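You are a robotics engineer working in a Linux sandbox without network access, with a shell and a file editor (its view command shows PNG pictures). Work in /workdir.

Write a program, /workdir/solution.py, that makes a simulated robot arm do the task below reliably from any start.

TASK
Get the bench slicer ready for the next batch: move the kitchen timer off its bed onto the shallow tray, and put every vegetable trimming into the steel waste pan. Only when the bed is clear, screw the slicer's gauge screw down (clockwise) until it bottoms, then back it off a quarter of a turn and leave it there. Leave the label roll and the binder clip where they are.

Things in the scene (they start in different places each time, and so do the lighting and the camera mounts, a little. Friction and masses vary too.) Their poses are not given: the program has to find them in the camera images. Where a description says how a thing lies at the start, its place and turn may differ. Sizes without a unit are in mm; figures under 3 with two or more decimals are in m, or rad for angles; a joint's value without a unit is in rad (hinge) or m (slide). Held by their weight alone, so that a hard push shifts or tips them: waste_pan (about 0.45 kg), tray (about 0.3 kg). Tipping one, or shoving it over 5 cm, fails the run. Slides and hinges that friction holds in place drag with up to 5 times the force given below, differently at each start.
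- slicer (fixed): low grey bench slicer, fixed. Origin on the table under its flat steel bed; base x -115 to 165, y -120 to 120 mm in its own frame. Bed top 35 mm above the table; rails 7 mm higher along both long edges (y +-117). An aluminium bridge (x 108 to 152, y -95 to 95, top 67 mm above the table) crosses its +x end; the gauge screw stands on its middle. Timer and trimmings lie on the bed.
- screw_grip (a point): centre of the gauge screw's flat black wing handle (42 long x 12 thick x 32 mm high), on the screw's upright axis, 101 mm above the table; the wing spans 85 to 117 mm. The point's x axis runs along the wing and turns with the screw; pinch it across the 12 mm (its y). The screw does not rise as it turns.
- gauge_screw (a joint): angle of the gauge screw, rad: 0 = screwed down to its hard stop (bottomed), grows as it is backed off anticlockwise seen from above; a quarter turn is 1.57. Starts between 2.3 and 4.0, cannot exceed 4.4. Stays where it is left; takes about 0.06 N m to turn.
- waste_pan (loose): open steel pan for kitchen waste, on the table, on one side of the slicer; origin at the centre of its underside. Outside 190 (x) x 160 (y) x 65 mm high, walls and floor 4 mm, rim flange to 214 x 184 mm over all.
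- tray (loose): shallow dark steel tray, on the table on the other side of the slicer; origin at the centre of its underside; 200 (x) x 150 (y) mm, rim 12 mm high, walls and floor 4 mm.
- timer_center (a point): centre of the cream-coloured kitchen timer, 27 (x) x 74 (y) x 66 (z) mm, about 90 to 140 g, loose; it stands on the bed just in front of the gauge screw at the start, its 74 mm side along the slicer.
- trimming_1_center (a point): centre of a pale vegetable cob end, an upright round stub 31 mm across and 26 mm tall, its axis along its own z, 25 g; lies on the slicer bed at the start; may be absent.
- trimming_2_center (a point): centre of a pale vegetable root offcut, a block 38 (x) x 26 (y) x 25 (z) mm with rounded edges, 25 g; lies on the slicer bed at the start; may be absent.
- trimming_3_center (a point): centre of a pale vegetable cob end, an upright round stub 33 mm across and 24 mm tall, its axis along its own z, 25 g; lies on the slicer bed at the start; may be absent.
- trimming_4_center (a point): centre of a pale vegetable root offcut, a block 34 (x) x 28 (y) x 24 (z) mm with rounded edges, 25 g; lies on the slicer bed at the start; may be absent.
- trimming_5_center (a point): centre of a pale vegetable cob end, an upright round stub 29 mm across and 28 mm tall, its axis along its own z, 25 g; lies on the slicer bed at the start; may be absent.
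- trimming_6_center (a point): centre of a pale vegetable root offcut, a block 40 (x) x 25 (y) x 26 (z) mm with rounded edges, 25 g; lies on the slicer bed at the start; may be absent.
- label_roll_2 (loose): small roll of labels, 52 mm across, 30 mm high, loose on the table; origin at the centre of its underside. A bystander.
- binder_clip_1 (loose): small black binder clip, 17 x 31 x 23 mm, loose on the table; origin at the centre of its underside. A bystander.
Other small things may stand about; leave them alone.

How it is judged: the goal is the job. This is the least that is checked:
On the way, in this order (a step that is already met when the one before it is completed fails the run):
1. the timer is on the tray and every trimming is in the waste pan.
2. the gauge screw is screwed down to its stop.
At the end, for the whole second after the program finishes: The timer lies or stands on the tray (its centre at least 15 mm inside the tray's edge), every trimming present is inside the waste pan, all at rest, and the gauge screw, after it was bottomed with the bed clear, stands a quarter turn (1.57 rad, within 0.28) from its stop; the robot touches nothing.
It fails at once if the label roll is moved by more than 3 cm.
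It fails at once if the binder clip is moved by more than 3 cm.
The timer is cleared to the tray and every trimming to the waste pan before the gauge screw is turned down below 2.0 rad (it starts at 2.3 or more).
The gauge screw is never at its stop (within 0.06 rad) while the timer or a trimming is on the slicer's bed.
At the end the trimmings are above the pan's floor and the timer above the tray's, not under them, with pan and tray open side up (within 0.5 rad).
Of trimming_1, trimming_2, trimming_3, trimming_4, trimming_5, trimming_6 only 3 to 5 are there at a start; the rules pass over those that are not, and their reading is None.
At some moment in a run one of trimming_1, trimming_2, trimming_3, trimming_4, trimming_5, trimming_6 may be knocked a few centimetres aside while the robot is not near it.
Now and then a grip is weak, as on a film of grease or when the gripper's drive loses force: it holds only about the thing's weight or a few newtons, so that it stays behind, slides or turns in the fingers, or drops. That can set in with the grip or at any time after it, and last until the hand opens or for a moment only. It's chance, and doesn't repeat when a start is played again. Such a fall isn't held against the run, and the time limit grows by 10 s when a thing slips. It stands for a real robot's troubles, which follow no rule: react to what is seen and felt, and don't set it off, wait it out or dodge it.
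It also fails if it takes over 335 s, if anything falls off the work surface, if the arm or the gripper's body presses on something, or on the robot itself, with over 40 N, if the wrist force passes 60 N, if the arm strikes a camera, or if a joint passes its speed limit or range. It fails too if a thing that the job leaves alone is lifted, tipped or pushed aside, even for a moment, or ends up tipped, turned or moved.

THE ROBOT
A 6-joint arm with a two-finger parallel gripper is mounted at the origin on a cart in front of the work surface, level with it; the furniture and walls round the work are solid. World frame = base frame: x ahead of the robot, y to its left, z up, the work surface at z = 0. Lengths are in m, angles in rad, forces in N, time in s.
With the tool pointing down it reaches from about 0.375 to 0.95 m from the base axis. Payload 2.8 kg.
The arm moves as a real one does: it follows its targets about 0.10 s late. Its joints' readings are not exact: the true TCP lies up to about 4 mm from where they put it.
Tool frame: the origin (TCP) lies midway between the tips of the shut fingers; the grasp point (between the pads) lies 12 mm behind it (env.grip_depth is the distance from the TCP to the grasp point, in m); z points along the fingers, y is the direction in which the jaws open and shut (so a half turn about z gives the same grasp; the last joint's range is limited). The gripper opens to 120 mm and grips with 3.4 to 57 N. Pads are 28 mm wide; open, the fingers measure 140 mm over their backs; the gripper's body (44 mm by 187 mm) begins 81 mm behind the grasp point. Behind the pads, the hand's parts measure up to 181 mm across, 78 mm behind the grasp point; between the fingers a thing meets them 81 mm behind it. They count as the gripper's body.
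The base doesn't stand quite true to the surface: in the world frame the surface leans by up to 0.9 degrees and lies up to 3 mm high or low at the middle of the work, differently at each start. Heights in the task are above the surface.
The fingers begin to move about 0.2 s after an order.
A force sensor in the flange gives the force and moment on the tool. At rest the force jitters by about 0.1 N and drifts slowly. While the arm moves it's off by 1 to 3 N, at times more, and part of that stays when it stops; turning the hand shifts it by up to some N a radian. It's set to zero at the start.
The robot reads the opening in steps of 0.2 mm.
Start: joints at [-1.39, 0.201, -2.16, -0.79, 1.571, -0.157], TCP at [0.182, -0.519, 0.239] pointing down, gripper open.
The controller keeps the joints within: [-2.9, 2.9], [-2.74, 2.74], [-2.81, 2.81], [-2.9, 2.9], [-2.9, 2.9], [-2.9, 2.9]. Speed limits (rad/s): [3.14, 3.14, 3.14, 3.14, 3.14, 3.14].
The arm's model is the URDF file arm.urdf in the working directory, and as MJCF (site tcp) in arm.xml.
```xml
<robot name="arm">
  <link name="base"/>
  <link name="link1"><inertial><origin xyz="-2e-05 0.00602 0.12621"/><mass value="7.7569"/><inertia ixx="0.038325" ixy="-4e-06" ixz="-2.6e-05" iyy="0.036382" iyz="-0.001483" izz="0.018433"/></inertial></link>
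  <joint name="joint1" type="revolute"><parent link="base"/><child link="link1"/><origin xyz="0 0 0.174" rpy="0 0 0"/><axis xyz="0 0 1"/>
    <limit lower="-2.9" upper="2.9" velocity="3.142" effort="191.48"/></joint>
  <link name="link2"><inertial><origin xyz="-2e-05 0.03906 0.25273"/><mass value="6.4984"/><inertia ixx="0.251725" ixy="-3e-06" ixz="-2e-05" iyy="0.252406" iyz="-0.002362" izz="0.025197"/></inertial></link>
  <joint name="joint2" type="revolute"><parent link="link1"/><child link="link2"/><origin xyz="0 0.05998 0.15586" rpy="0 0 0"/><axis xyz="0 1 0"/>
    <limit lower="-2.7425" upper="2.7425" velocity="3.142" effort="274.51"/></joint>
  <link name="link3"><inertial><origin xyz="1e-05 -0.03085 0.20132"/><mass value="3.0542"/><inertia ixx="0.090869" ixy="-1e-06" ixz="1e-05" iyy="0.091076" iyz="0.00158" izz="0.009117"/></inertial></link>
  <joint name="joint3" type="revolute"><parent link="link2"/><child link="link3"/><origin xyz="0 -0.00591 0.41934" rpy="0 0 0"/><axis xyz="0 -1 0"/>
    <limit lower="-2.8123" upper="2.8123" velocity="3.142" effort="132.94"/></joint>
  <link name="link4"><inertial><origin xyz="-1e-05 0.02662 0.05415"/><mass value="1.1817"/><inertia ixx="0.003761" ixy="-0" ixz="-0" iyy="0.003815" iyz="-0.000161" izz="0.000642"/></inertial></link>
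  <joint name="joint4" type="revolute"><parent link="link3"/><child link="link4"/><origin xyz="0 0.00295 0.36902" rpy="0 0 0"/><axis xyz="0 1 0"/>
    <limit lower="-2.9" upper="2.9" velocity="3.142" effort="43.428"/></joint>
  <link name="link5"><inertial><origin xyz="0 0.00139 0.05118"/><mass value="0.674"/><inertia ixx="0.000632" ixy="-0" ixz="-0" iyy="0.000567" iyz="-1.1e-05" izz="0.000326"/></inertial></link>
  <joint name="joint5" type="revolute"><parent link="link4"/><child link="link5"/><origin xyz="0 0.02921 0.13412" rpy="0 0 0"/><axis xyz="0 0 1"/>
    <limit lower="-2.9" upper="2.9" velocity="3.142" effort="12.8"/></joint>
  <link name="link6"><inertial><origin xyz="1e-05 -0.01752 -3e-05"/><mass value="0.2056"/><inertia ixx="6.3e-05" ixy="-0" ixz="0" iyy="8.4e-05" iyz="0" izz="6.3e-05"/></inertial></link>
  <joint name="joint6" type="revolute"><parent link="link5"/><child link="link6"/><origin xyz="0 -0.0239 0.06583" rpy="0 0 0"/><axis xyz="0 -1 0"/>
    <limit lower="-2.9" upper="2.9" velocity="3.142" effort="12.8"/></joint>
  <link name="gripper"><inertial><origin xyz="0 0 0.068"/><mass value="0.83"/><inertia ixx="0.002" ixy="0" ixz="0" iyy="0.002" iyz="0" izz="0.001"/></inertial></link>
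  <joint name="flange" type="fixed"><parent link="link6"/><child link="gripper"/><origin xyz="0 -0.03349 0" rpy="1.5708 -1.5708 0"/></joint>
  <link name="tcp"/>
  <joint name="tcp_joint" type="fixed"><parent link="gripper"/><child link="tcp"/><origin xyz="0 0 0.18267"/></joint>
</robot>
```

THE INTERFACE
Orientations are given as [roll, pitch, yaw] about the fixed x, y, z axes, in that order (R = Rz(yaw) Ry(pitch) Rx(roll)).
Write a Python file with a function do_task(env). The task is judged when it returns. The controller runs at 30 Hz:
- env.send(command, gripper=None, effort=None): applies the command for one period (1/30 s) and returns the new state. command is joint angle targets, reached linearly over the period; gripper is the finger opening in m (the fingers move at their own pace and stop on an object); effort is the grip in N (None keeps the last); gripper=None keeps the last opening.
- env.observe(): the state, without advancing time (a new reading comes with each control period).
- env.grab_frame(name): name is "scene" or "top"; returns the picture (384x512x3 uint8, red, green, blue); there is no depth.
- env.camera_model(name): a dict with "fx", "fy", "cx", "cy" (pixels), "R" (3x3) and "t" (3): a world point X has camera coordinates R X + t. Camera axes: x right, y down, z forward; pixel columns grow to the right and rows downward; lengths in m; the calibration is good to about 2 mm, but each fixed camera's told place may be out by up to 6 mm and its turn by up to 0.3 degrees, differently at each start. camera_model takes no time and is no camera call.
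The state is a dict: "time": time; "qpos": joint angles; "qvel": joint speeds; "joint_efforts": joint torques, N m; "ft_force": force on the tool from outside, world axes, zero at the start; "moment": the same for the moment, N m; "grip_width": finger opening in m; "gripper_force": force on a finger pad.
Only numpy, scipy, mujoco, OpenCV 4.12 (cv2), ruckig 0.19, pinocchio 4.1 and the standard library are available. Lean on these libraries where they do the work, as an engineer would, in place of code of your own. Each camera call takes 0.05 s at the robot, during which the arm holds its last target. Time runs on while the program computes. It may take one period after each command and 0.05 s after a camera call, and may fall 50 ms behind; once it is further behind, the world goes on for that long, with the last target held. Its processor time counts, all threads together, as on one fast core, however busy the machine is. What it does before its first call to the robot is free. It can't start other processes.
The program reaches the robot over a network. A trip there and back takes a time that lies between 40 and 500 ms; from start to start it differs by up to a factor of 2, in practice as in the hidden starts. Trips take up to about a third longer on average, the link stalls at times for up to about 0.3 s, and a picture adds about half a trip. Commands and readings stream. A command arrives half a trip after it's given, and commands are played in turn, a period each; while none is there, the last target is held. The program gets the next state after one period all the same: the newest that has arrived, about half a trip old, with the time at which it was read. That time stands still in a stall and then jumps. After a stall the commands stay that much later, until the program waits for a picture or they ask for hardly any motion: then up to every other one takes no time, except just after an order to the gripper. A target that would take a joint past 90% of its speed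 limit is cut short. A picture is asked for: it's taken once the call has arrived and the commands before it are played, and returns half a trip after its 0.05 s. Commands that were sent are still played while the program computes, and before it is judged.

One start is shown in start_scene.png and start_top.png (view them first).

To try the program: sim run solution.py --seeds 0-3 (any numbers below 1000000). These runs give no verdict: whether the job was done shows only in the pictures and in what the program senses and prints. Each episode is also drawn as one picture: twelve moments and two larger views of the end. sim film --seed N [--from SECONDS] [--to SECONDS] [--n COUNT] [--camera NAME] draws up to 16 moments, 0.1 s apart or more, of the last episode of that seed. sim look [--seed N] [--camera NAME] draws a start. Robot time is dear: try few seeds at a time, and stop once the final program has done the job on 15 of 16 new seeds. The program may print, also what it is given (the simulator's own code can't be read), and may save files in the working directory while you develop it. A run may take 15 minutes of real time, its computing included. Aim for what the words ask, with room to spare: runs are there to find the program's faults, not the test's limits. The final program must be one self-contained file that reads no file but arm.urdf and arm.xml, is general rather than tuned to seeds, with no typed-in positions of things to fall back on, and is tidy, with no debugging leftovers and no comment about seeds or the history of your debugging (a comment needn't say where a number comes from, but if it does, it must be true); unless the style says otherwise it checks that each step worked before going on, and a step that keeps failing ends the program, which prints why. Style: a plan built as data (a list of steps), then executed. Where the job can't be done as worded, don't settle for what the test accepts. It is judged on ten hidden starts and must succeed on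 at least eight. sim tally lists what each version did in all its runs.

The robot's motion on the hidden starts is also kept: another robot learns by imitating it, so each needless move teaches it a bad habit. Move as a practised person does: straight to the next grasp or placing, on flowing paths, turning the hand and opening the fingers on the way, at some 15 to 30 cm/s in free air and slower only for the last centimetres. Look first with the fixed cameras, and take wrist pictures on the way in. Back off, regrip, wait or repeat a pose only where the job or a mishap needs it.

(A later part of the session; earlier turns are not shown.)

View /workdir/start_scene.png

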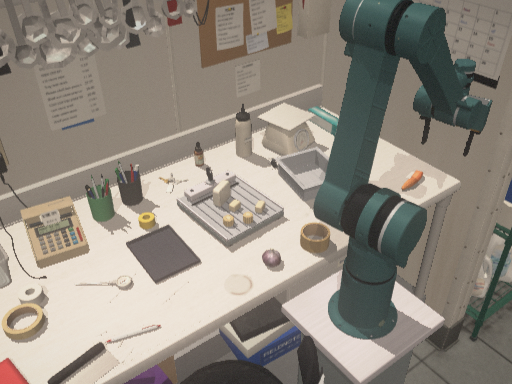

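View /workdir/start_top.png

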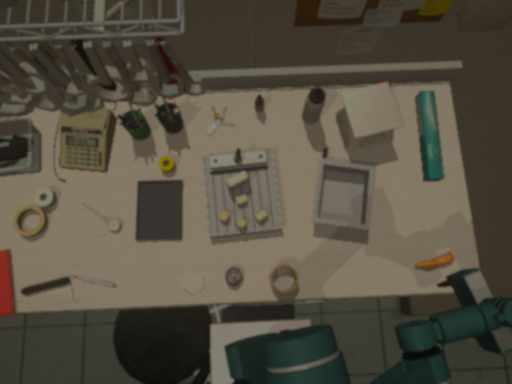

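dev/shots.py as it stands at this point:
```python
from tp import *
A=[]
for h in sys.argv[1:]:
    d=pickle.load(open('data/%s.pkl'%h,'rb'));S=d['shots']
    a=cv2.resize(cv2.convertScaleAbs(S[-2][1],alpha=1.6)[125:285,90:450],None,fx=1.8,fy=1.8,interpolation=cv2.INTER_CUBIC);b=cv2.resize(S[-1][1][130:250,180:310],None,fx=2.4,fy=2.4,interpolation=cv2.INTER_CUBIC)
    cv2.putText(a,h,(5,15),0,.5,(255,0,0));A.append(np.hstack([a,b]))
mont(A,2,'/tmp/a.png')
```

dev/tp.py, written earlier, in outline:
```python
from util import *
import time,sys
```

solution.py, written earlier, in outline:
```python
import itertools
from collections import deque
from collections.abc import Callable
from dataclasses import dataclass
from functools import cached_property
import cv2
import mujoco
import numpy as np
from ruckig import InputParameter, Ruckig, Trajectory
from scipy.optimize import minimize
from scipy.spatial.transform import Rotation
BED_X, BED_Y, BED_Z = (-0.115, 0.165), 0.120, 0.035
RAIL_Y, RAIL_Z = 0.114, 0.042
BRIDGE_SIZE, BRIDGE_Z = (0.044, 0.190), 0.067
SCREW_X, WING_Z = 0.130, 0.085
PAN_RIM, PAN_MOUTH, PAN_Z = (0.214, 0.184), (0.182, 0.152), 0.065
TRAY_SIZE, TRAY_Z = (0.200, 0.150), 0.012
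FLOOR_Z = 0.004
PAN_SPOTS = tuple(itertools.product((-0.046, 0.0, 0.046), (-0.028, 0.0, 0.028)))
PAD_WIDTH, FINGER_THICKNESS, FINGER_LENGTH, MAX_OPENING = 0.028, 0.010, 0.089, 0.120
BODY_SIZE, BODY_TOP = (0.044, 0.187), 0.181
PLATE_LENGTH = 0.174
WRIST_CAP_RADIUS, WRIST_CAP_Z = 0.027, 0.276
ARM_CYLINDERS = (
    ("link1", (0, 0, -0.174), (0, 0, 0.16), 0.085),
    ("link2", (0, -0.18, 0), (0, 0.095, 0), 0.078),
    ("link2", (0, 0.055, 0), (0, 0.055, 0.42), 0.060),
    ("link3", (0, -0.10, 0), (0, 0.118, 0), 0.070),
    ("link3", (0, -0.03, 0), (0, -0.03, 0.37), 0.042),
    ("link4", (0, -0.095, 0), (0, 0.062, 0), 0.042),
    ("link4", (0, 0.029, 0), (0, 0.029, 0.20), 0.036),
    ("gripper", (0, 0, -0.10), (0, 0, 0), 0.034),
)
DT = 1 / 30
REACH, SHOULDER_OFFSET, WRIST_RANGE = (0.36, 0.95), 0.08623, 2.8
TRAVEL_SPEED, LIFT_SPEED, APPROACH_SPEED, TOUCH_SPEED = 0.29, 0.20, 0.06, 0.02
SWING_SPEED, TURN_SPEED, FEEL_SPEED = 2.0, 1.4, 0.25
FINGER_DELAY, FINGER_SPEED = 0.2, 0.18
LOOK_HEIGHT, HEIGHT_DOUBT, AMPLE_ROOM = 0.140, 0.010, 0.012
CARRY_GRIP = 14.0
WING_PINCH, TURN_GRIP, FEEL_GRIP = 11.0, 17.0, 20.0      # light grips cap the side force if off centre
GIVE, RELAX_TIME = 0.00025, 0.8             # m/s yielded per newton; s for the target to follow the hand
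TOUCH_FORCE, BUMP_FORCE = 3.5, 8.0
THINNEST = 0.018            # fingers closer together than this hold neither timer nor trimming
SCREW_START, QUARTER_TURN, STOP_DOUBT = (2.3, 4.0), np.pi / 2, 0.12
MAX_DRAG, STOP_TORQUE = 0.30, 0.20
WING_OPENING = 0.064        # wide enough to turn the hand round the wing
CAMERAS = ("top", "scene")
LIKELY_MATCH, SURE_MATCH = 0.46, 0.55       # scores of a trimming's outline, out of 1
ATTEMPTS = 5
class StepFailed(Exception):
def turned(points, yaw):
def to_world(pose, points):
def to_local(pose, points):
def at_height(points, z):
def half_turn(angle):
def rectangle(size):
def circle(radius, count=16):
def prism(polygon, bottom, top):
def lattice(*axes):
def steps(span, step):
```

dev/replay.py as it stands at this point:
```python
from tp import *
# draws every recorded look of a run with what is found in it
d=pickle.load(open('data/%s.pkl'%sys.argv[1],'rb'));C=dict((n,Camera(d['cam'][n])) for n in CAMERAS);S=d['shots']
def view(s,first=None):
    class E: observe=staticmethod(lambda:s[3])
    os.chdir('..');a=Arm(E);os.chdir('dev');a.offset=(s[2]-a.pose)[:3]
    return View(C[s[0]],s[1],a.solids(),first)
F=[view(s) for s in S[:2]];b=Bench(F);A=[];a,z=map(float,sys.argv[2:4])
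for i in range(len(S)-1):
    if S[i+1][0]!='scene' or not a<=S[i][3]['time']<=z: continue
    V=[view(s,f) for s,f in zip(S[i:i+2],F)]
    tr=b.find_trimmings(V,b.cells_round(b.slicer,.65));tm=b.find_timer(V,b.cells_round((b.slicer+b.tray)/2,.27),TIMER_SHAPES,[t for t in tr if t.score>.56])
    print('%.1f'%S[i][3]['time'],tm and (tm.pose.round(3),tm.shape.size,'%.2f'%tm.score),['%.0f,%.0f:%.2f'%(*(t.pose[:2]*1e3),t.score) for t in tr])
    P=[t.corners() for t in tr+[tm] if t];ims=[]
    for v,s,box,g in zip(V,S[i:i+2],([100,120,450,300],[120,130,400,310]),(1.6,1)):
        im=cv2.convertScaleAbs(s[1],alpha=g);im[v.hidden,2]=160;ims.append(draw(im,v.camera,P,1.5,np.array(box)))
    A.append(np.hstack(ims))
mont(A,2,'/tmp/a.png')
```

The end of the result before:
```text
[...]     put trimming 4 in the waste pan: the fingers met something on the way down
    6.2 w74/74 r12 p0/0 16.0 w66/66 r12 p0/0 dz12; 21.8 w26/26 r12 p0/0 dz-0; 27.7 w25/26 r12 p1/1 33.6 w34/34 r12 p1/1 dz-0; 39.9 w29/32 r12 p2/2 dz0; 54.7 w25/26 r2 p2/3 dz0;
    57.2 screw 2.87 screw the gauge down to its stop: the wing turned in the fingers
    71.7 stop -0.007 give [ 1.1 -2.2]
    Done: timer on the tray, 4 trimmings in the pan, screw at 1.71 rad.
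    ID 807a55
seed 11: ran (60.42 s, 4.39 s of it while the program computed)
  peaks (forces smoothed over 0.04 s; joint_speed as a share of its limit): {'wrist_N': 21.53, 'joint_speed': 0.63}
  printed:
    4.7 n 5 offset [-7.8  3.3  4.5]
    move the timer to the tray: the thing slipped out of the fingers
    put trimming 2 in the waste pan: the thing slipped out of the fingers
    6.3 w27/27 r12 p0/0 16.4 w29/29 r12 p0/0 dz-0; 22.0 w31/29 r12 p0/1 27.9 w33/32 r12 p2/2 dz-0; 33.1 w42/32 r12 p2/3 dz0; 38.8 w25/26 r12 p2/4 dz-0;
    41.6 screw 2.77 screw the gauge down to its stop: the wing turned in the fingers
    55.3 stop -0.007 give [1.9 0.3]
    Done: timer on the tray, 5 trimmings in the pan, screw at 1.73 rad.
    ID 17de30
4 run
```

```bash
cd /workdir/dev; sed -i 's/b.cells_round((b.slicer+b.tray)\/2,.27)/b.cells_round(b.slicer*.45+b.tray*.55+[.03,0,0,0],.17)/' replay.py; python3 replay.py 17de30 6 42; cp /tmp/a.png /tmp/c.png; python3 replay.py 0a870d 6 19;cp /tmp/a.png /tmp/b.png;python3 replay.py 807a55 6 15; python3 replay.py 807a55 40 53;cp /tmp/a.png /tmp/d.png; python3 replay.py 81d553 6 15; python3 shots.py 81d553 0a870d 807a55 17de30
```

View /tmp/a.png

View /tmp/c.png

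View /tmp/b.png

View /tmp/d.png

```text
8.7 None ['517,75:0.92', '575,93:0.93', '467,-19:0.92', '457,96:0.77', '459,38:0.82']
11.5 (array([ 0.529, -0.231,  0.004,  2.356]), (0.066, 0.074, 0.027), '0.70') ['467,-19:0.92', '518,75:0.92', '575,93:0.93', '457,96:0.76', '459,38:0.83', '494,-233:0.52', '531,-198:0.51']
19.1 (array([ 0.533, -0.206,  0.004,  0.745]), (0.027, 0.066, 0.074), '0.41') ['575,94:0.94', '518,75:0.94', '458,95:0.84', '460,38:0.83', '532,-197:0.55', '494,-233:0.51']
25.1 (array([ 0.504, -0.208,  0.004,  2.316]), (0.027, 0.074, 0.066), '0.48') ['517,75:0.92', '439,257:0.92', '449,336:0.62', '457,96:0.77', '459,38:0.82', '494,-233:0.52', '531,-198:0.50']
30.4 (array([ 0.502, -0.207,  0.004,  2.356]), (0.027, 0.066, 0.074), '0.54') ['448,339:0.93', '469,266:0.93', '458,95:0.84', '460,38:0.84', '531,-197:0.54', '494,-233:0.53']
35.6 (array([ 0.502, -0.206,  0.004,  2.356]), (0.027, 0.066, 0.074), '0.54') ['447,344:0.51', '469,266:0.93', '460,37:0.84', '531,-197:0.55', '494,-233:0.52']
41.3 (array([ 0.505, -0.203,  0.004,  2.356]), (0.027, 0.066, 0.074), '0.51') ['531,-197:0.54', '494,-233:0.52']
9.4 (array([ 0.563, -0.143,  0.   ,  1.753]), (0.066, 0.074, 0.027), '0.50') ['503,88:0.91', '439,92:0.90', '474,18:0.78']
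12.6 (array([ 0.563, -0.143,  0.   ,  1.753]), (0.066, 0.074, 0.027), '0.50') ['503,88:0.91', '439,92:0.90', '473,19:0.79']
15.5 (array([ 0.563, -0.143,  0.   ,  1.753]), (0.066, 0.074, 0.027), '0.51') ['504,88:0.91', '441,94:0.89', '473,19:0.79']
8.7 (array([0.566, 0.197, 0.   , 0.   ]), (0.027, 0.066, 0.074), '0.54') ['550,31:0.90', '490,39:0.78', '550,-60:0.82', '477,-20:0.82']
11.8 (array([0.566, 0.198, 0.   , 0.   ]), (0.027, 0.066, 0.074), '0.57') ['548,31:0.93', '490,41:0.84', '550,-60:0.83', '477,-20:0.82']
43.0 (array([0.471, 0.336, 0.004, 0.   ]), (0.027, 0.066, 0.074), '0.79') ['489,-322:0.51']
44.5 (array([0.471, 0.336, 0.004, 0.   ]), (0.027, 0.066, 0.074), '0.79') ['487,-323:0.70', '436,-260:0.75']
47.5 (array([0.471, 0.336, 0.004, 0.   ]), (0.027, 0.066, 0.074), '0.79') []
49.6 (array([0.471, 0.336, 0.004, 0.   ]), (0.027, 0.066, 0.074), '0.79') ['489,-386:0.94', '485,-327:0.85', '394,-342:0.85', '435,-259:0.76']
8.7 None ['546,45:0.89', '463,34:0.89', '506,-80:0.72']
11.9 (array([ 0.571, -0.285,  0.004,  0.484]), (0.027, 0.066, 0.074), '0.73') ['546,45:0.89', '463,34:0.89', '506,-80:0.72']
```

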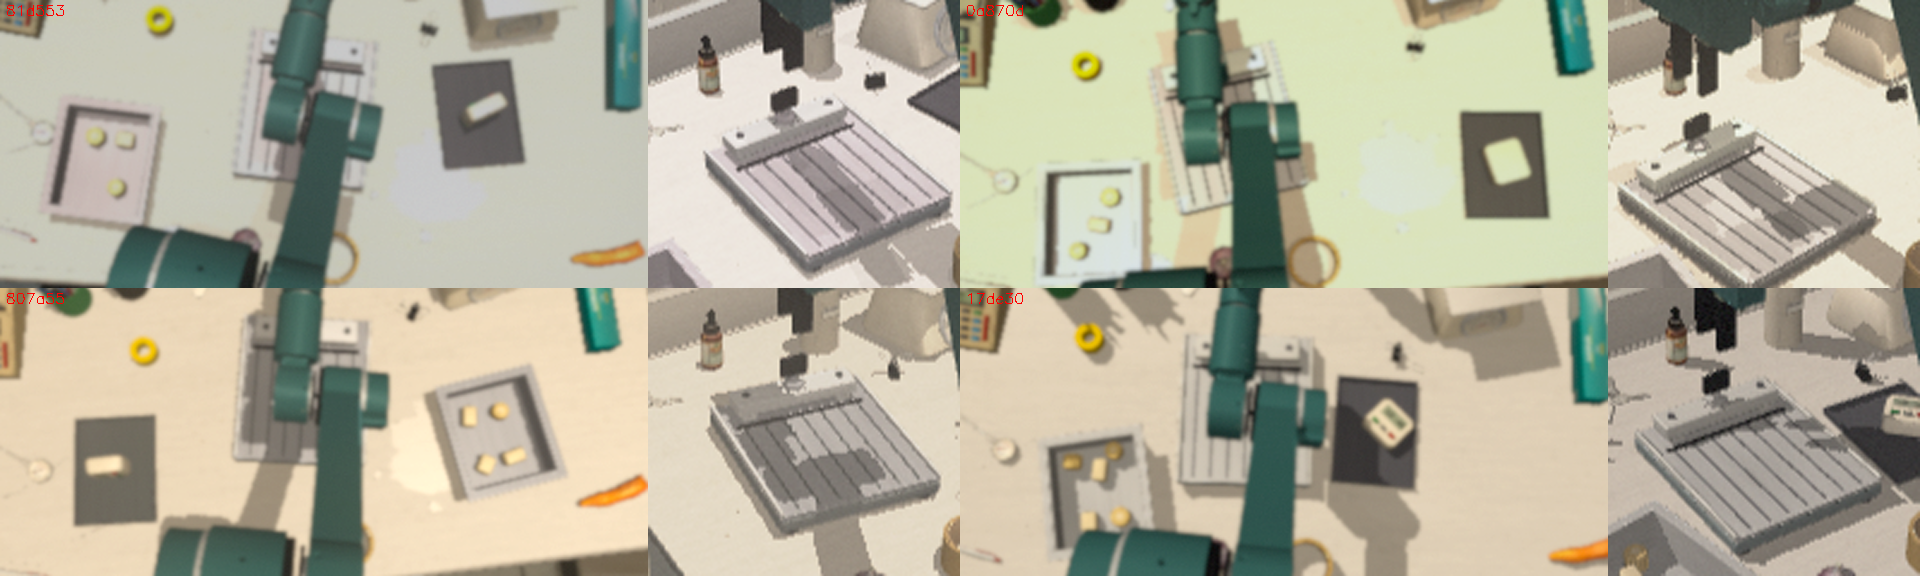

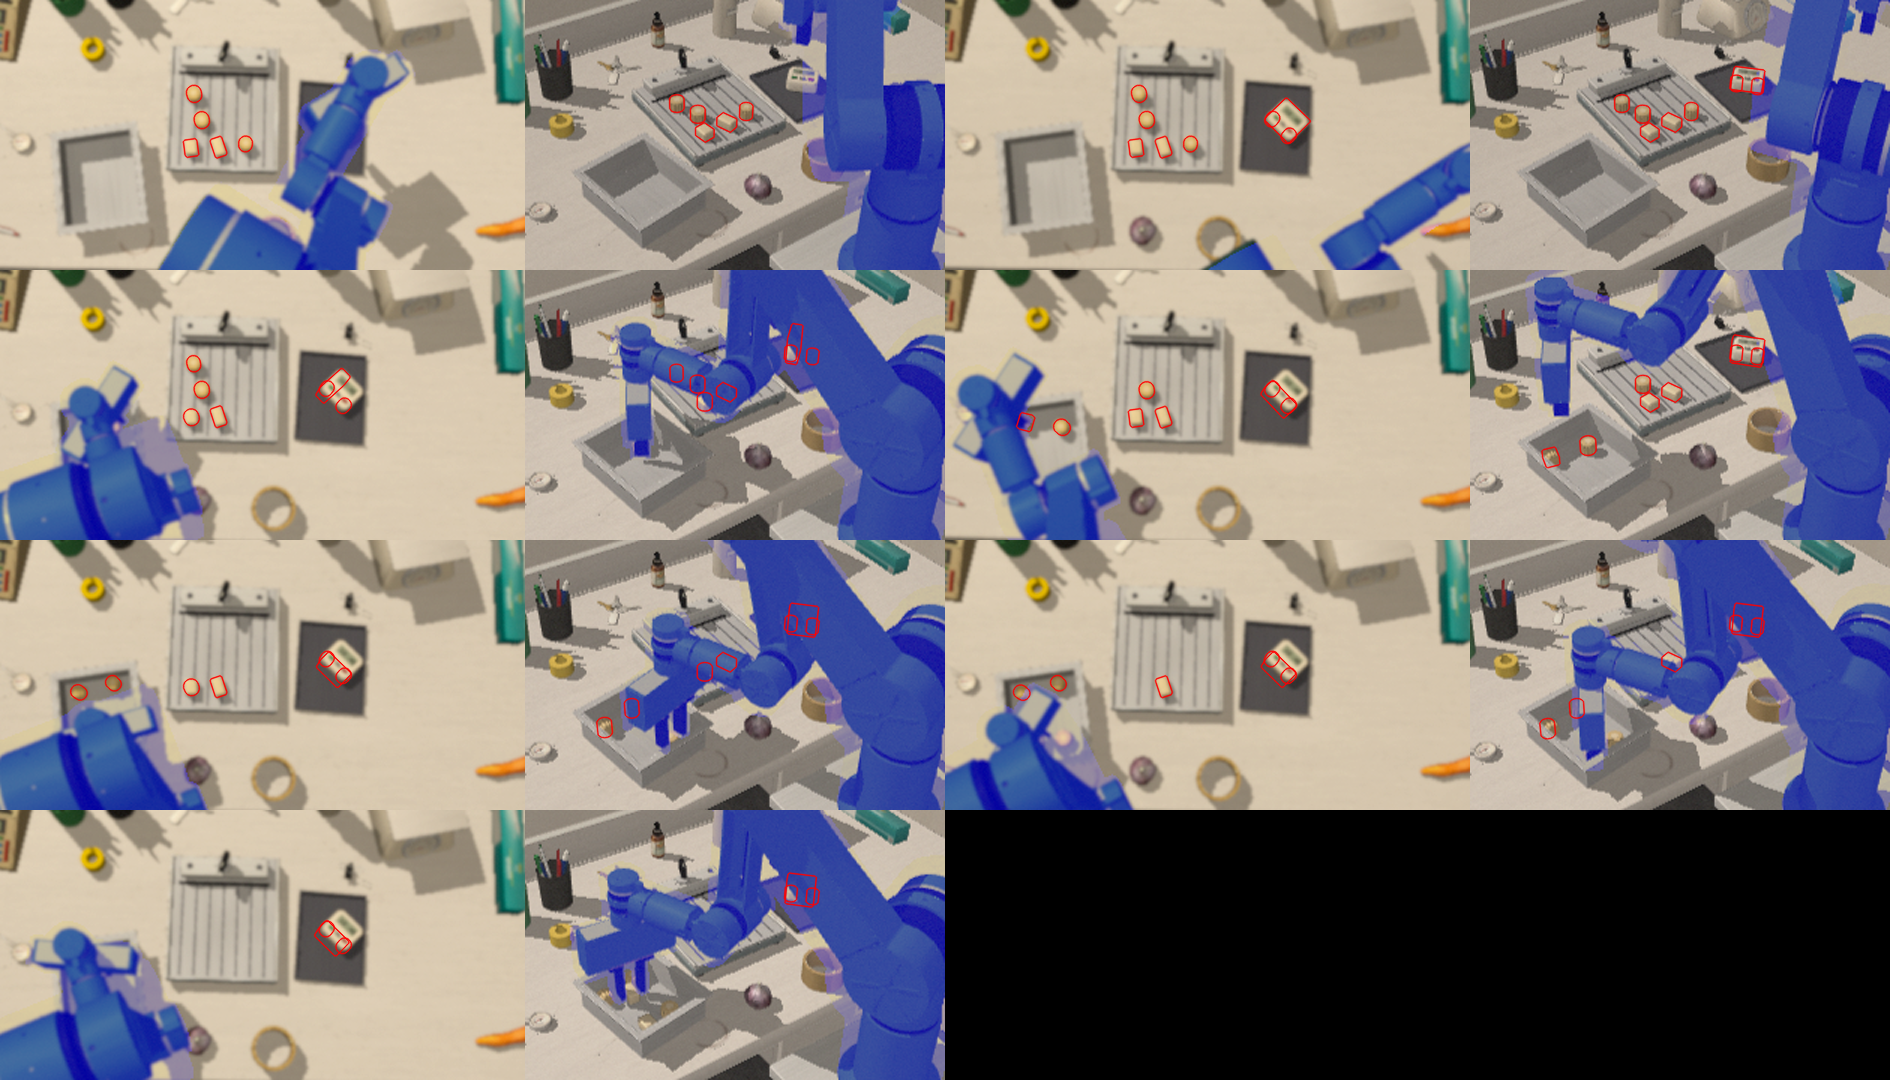

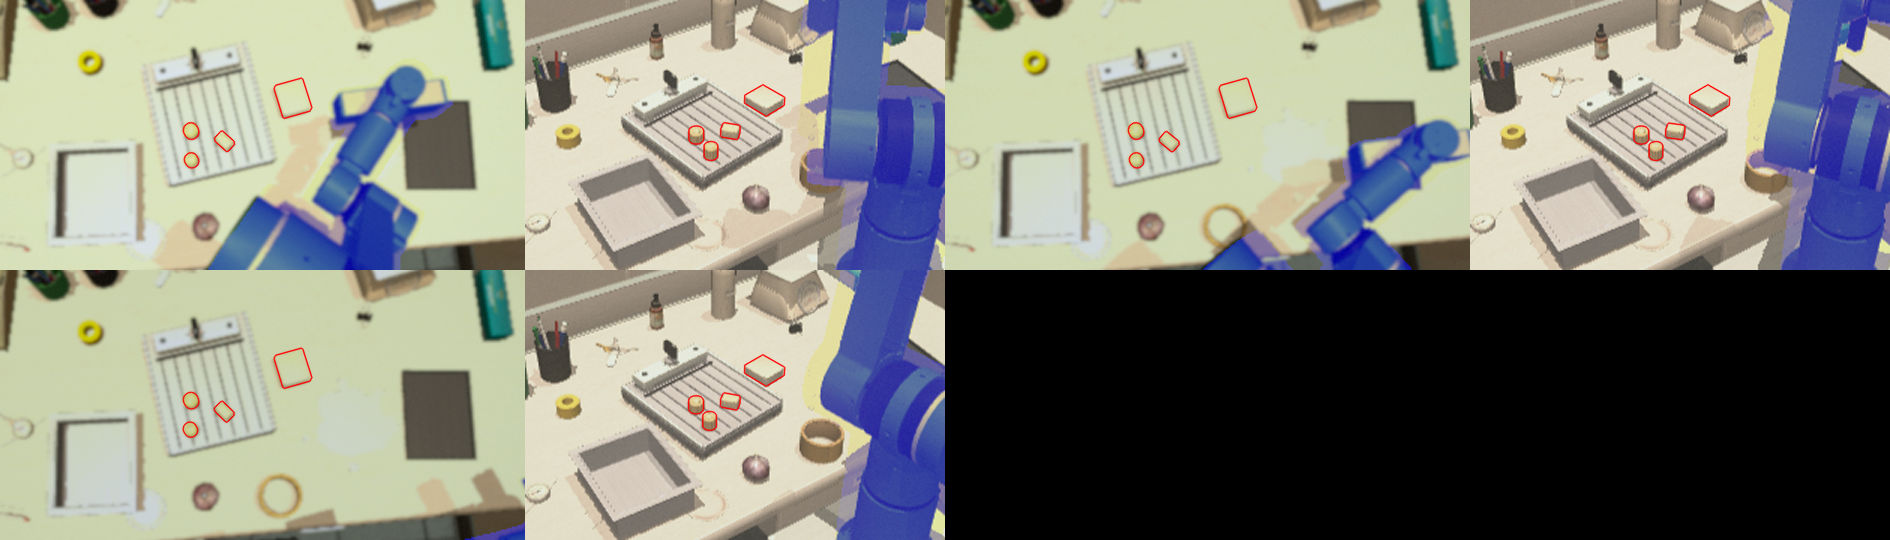

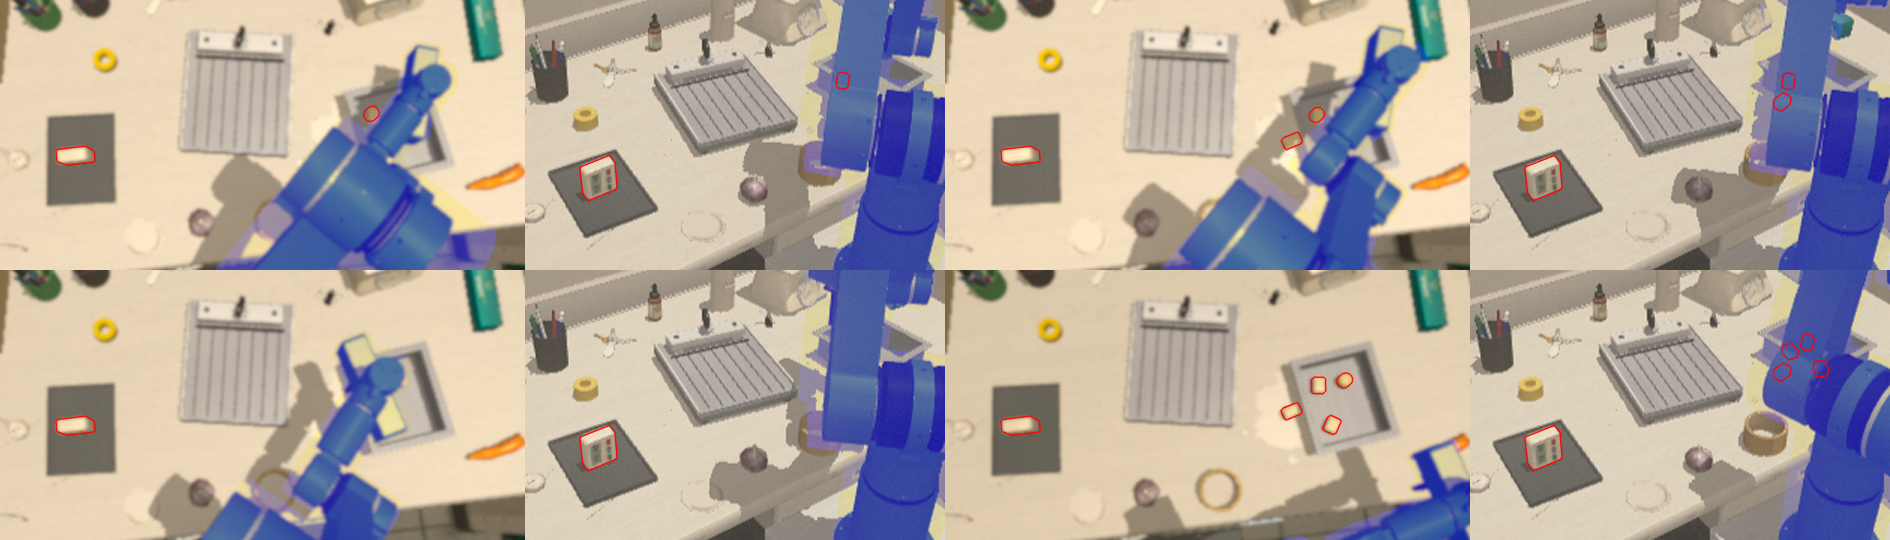

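```bash
cd /workdir/dev; cat > t3.py <<'E'
from tp import *
import solution as S_
D=[]
for h,d in load():
    V=[View(Camera(d['cam'][n]),d[n][0],[]) for n in CAMERAS];b=Bench(V);D.append((d,V,b,b.find_all(V,b.bed_cells,[TIMER_STANDING])[1]))
for bev in(.003,.004,.005,.006):
    B=[Shape(s.size,bev) for s in TRIMMING_SHAPES[2:]]
    for nm,sl in(('top',slice(0,1)),('scene',slice(1,2)),('both',slice(0,2))):
        m={True:[],False:[]};dy=[]
        for d,V,b,tr in D:
            for t in tr:
                r=rough_fit(V[sl],is_yellow,TRIMMING_SHAPES[:2],t.pose[:3],.005);x=rough_fit(V[sl],is_yellow,B,t.pose[:3],.005);m[t.shape.is_round].append(r.score-x.score)
                if not t.shape.is_round: dy.append(half_turn(2*(fine_fit(V[sl],is_yellow,x).pose[3]-t.pose[3]))/2)
        print(bev,nm,'cob',np.percentile(m[True],[0,10,50]).round(3),'block',np.percentile(m[False],[50,90,100]).round(3),'yaw',np.std(dy).round(2),np.abs(dy).max().round(2))
for bev in(.001,.002,.003,.004):
    S_.WING=Shape(WING.size,bev);e=[];f=[]
    for d,V,b,tr in D:
        f.append(half_turn(b.find_wing(V[:1]).pose[3]-b.find_wing(V[1:]).pose[3]))
        if 'shots' in d: e.append(half_turn(b.find_wing([View(V[1].camera,d['shots'][-1][1],[])]).pose[3]-b.slicer[3]-1.56))
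    print(bev,np.round(e,2),np.std(f).round(2))
E
python3 t3.py
```

```text
0.003 top cob [0.046 0.063 0.081] block [-0.048 -0.001  0.022] yaw 0.04 0.12
0.003 scene cob [0.019 0.028 0.036] block [-0.104 -0.048 -0.012] yaw 0.05 0.14
0.003 both cob [0.049 0.054 0.069] block [-0.077 -0.041 -0.02 ] yaw 0.01 0.04
0.004 top cob [0.04  0.051 0.066] block [-0.056 -0.011  0.015] yaw 0.04 0.12
0.004 scene cob [0.002 0.013 0.022] block [-0.119 -0.053 -0.026] yaw 0.07 0.16
0.004 both cob [0.033 0.039 0.055] block [-0.084 -0.048 -0.031] yaw 0.05 0.12
0.005 top cob [0.025 0.037 0.05 ] block [-0.061 -0.018  0.006] yaw 0.04 0.08
0.005 scene cob [-0.006  0.011  0.022] block [-0.123 -0.053 -0.02 ] yaw 0.08 0.18
0.005 both cob [0.027 0.036 0.046] block [-0.088 -0.047 -0.029] yaw 0.06 0.16
0.006 top cob [0.021 0.028 0.037] block [-0.06  -0.019 -0.001] yaw 0.07 0.18
0.006 scene cob [-0.007  0.019  0.031] block [-0.108 -0.05   0.008] yaw 0.12 0.26
0.006 both cob [0.018 0.036 0.047] block [-0.085 -0.044 -0.018] yaw 0.08 0.16
0.001 [ 0.1   0.1   0.05  0.08 -0.02  0.    0.07  0.09  0.16  0.15  0.15  0.09] 0.05
0.002 [-0.06  0.08 -0.03  0.04 -0.02 -0.02 -0.03  0.09  0.1   0.07  0.07  0.01] 0.06
0.003 [ 0.1   0.04 -0.03  0.19 -0.02 -0.02 -0.03  0.01  0.1   0.08  0.03 -0.03] 0.04
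0.004 [ 0.02 -0.   -0.03  0.08 -0.06 -0.1  -0.03 -0.01  0.02  0.   -0.01 -0.05] 0.05
```

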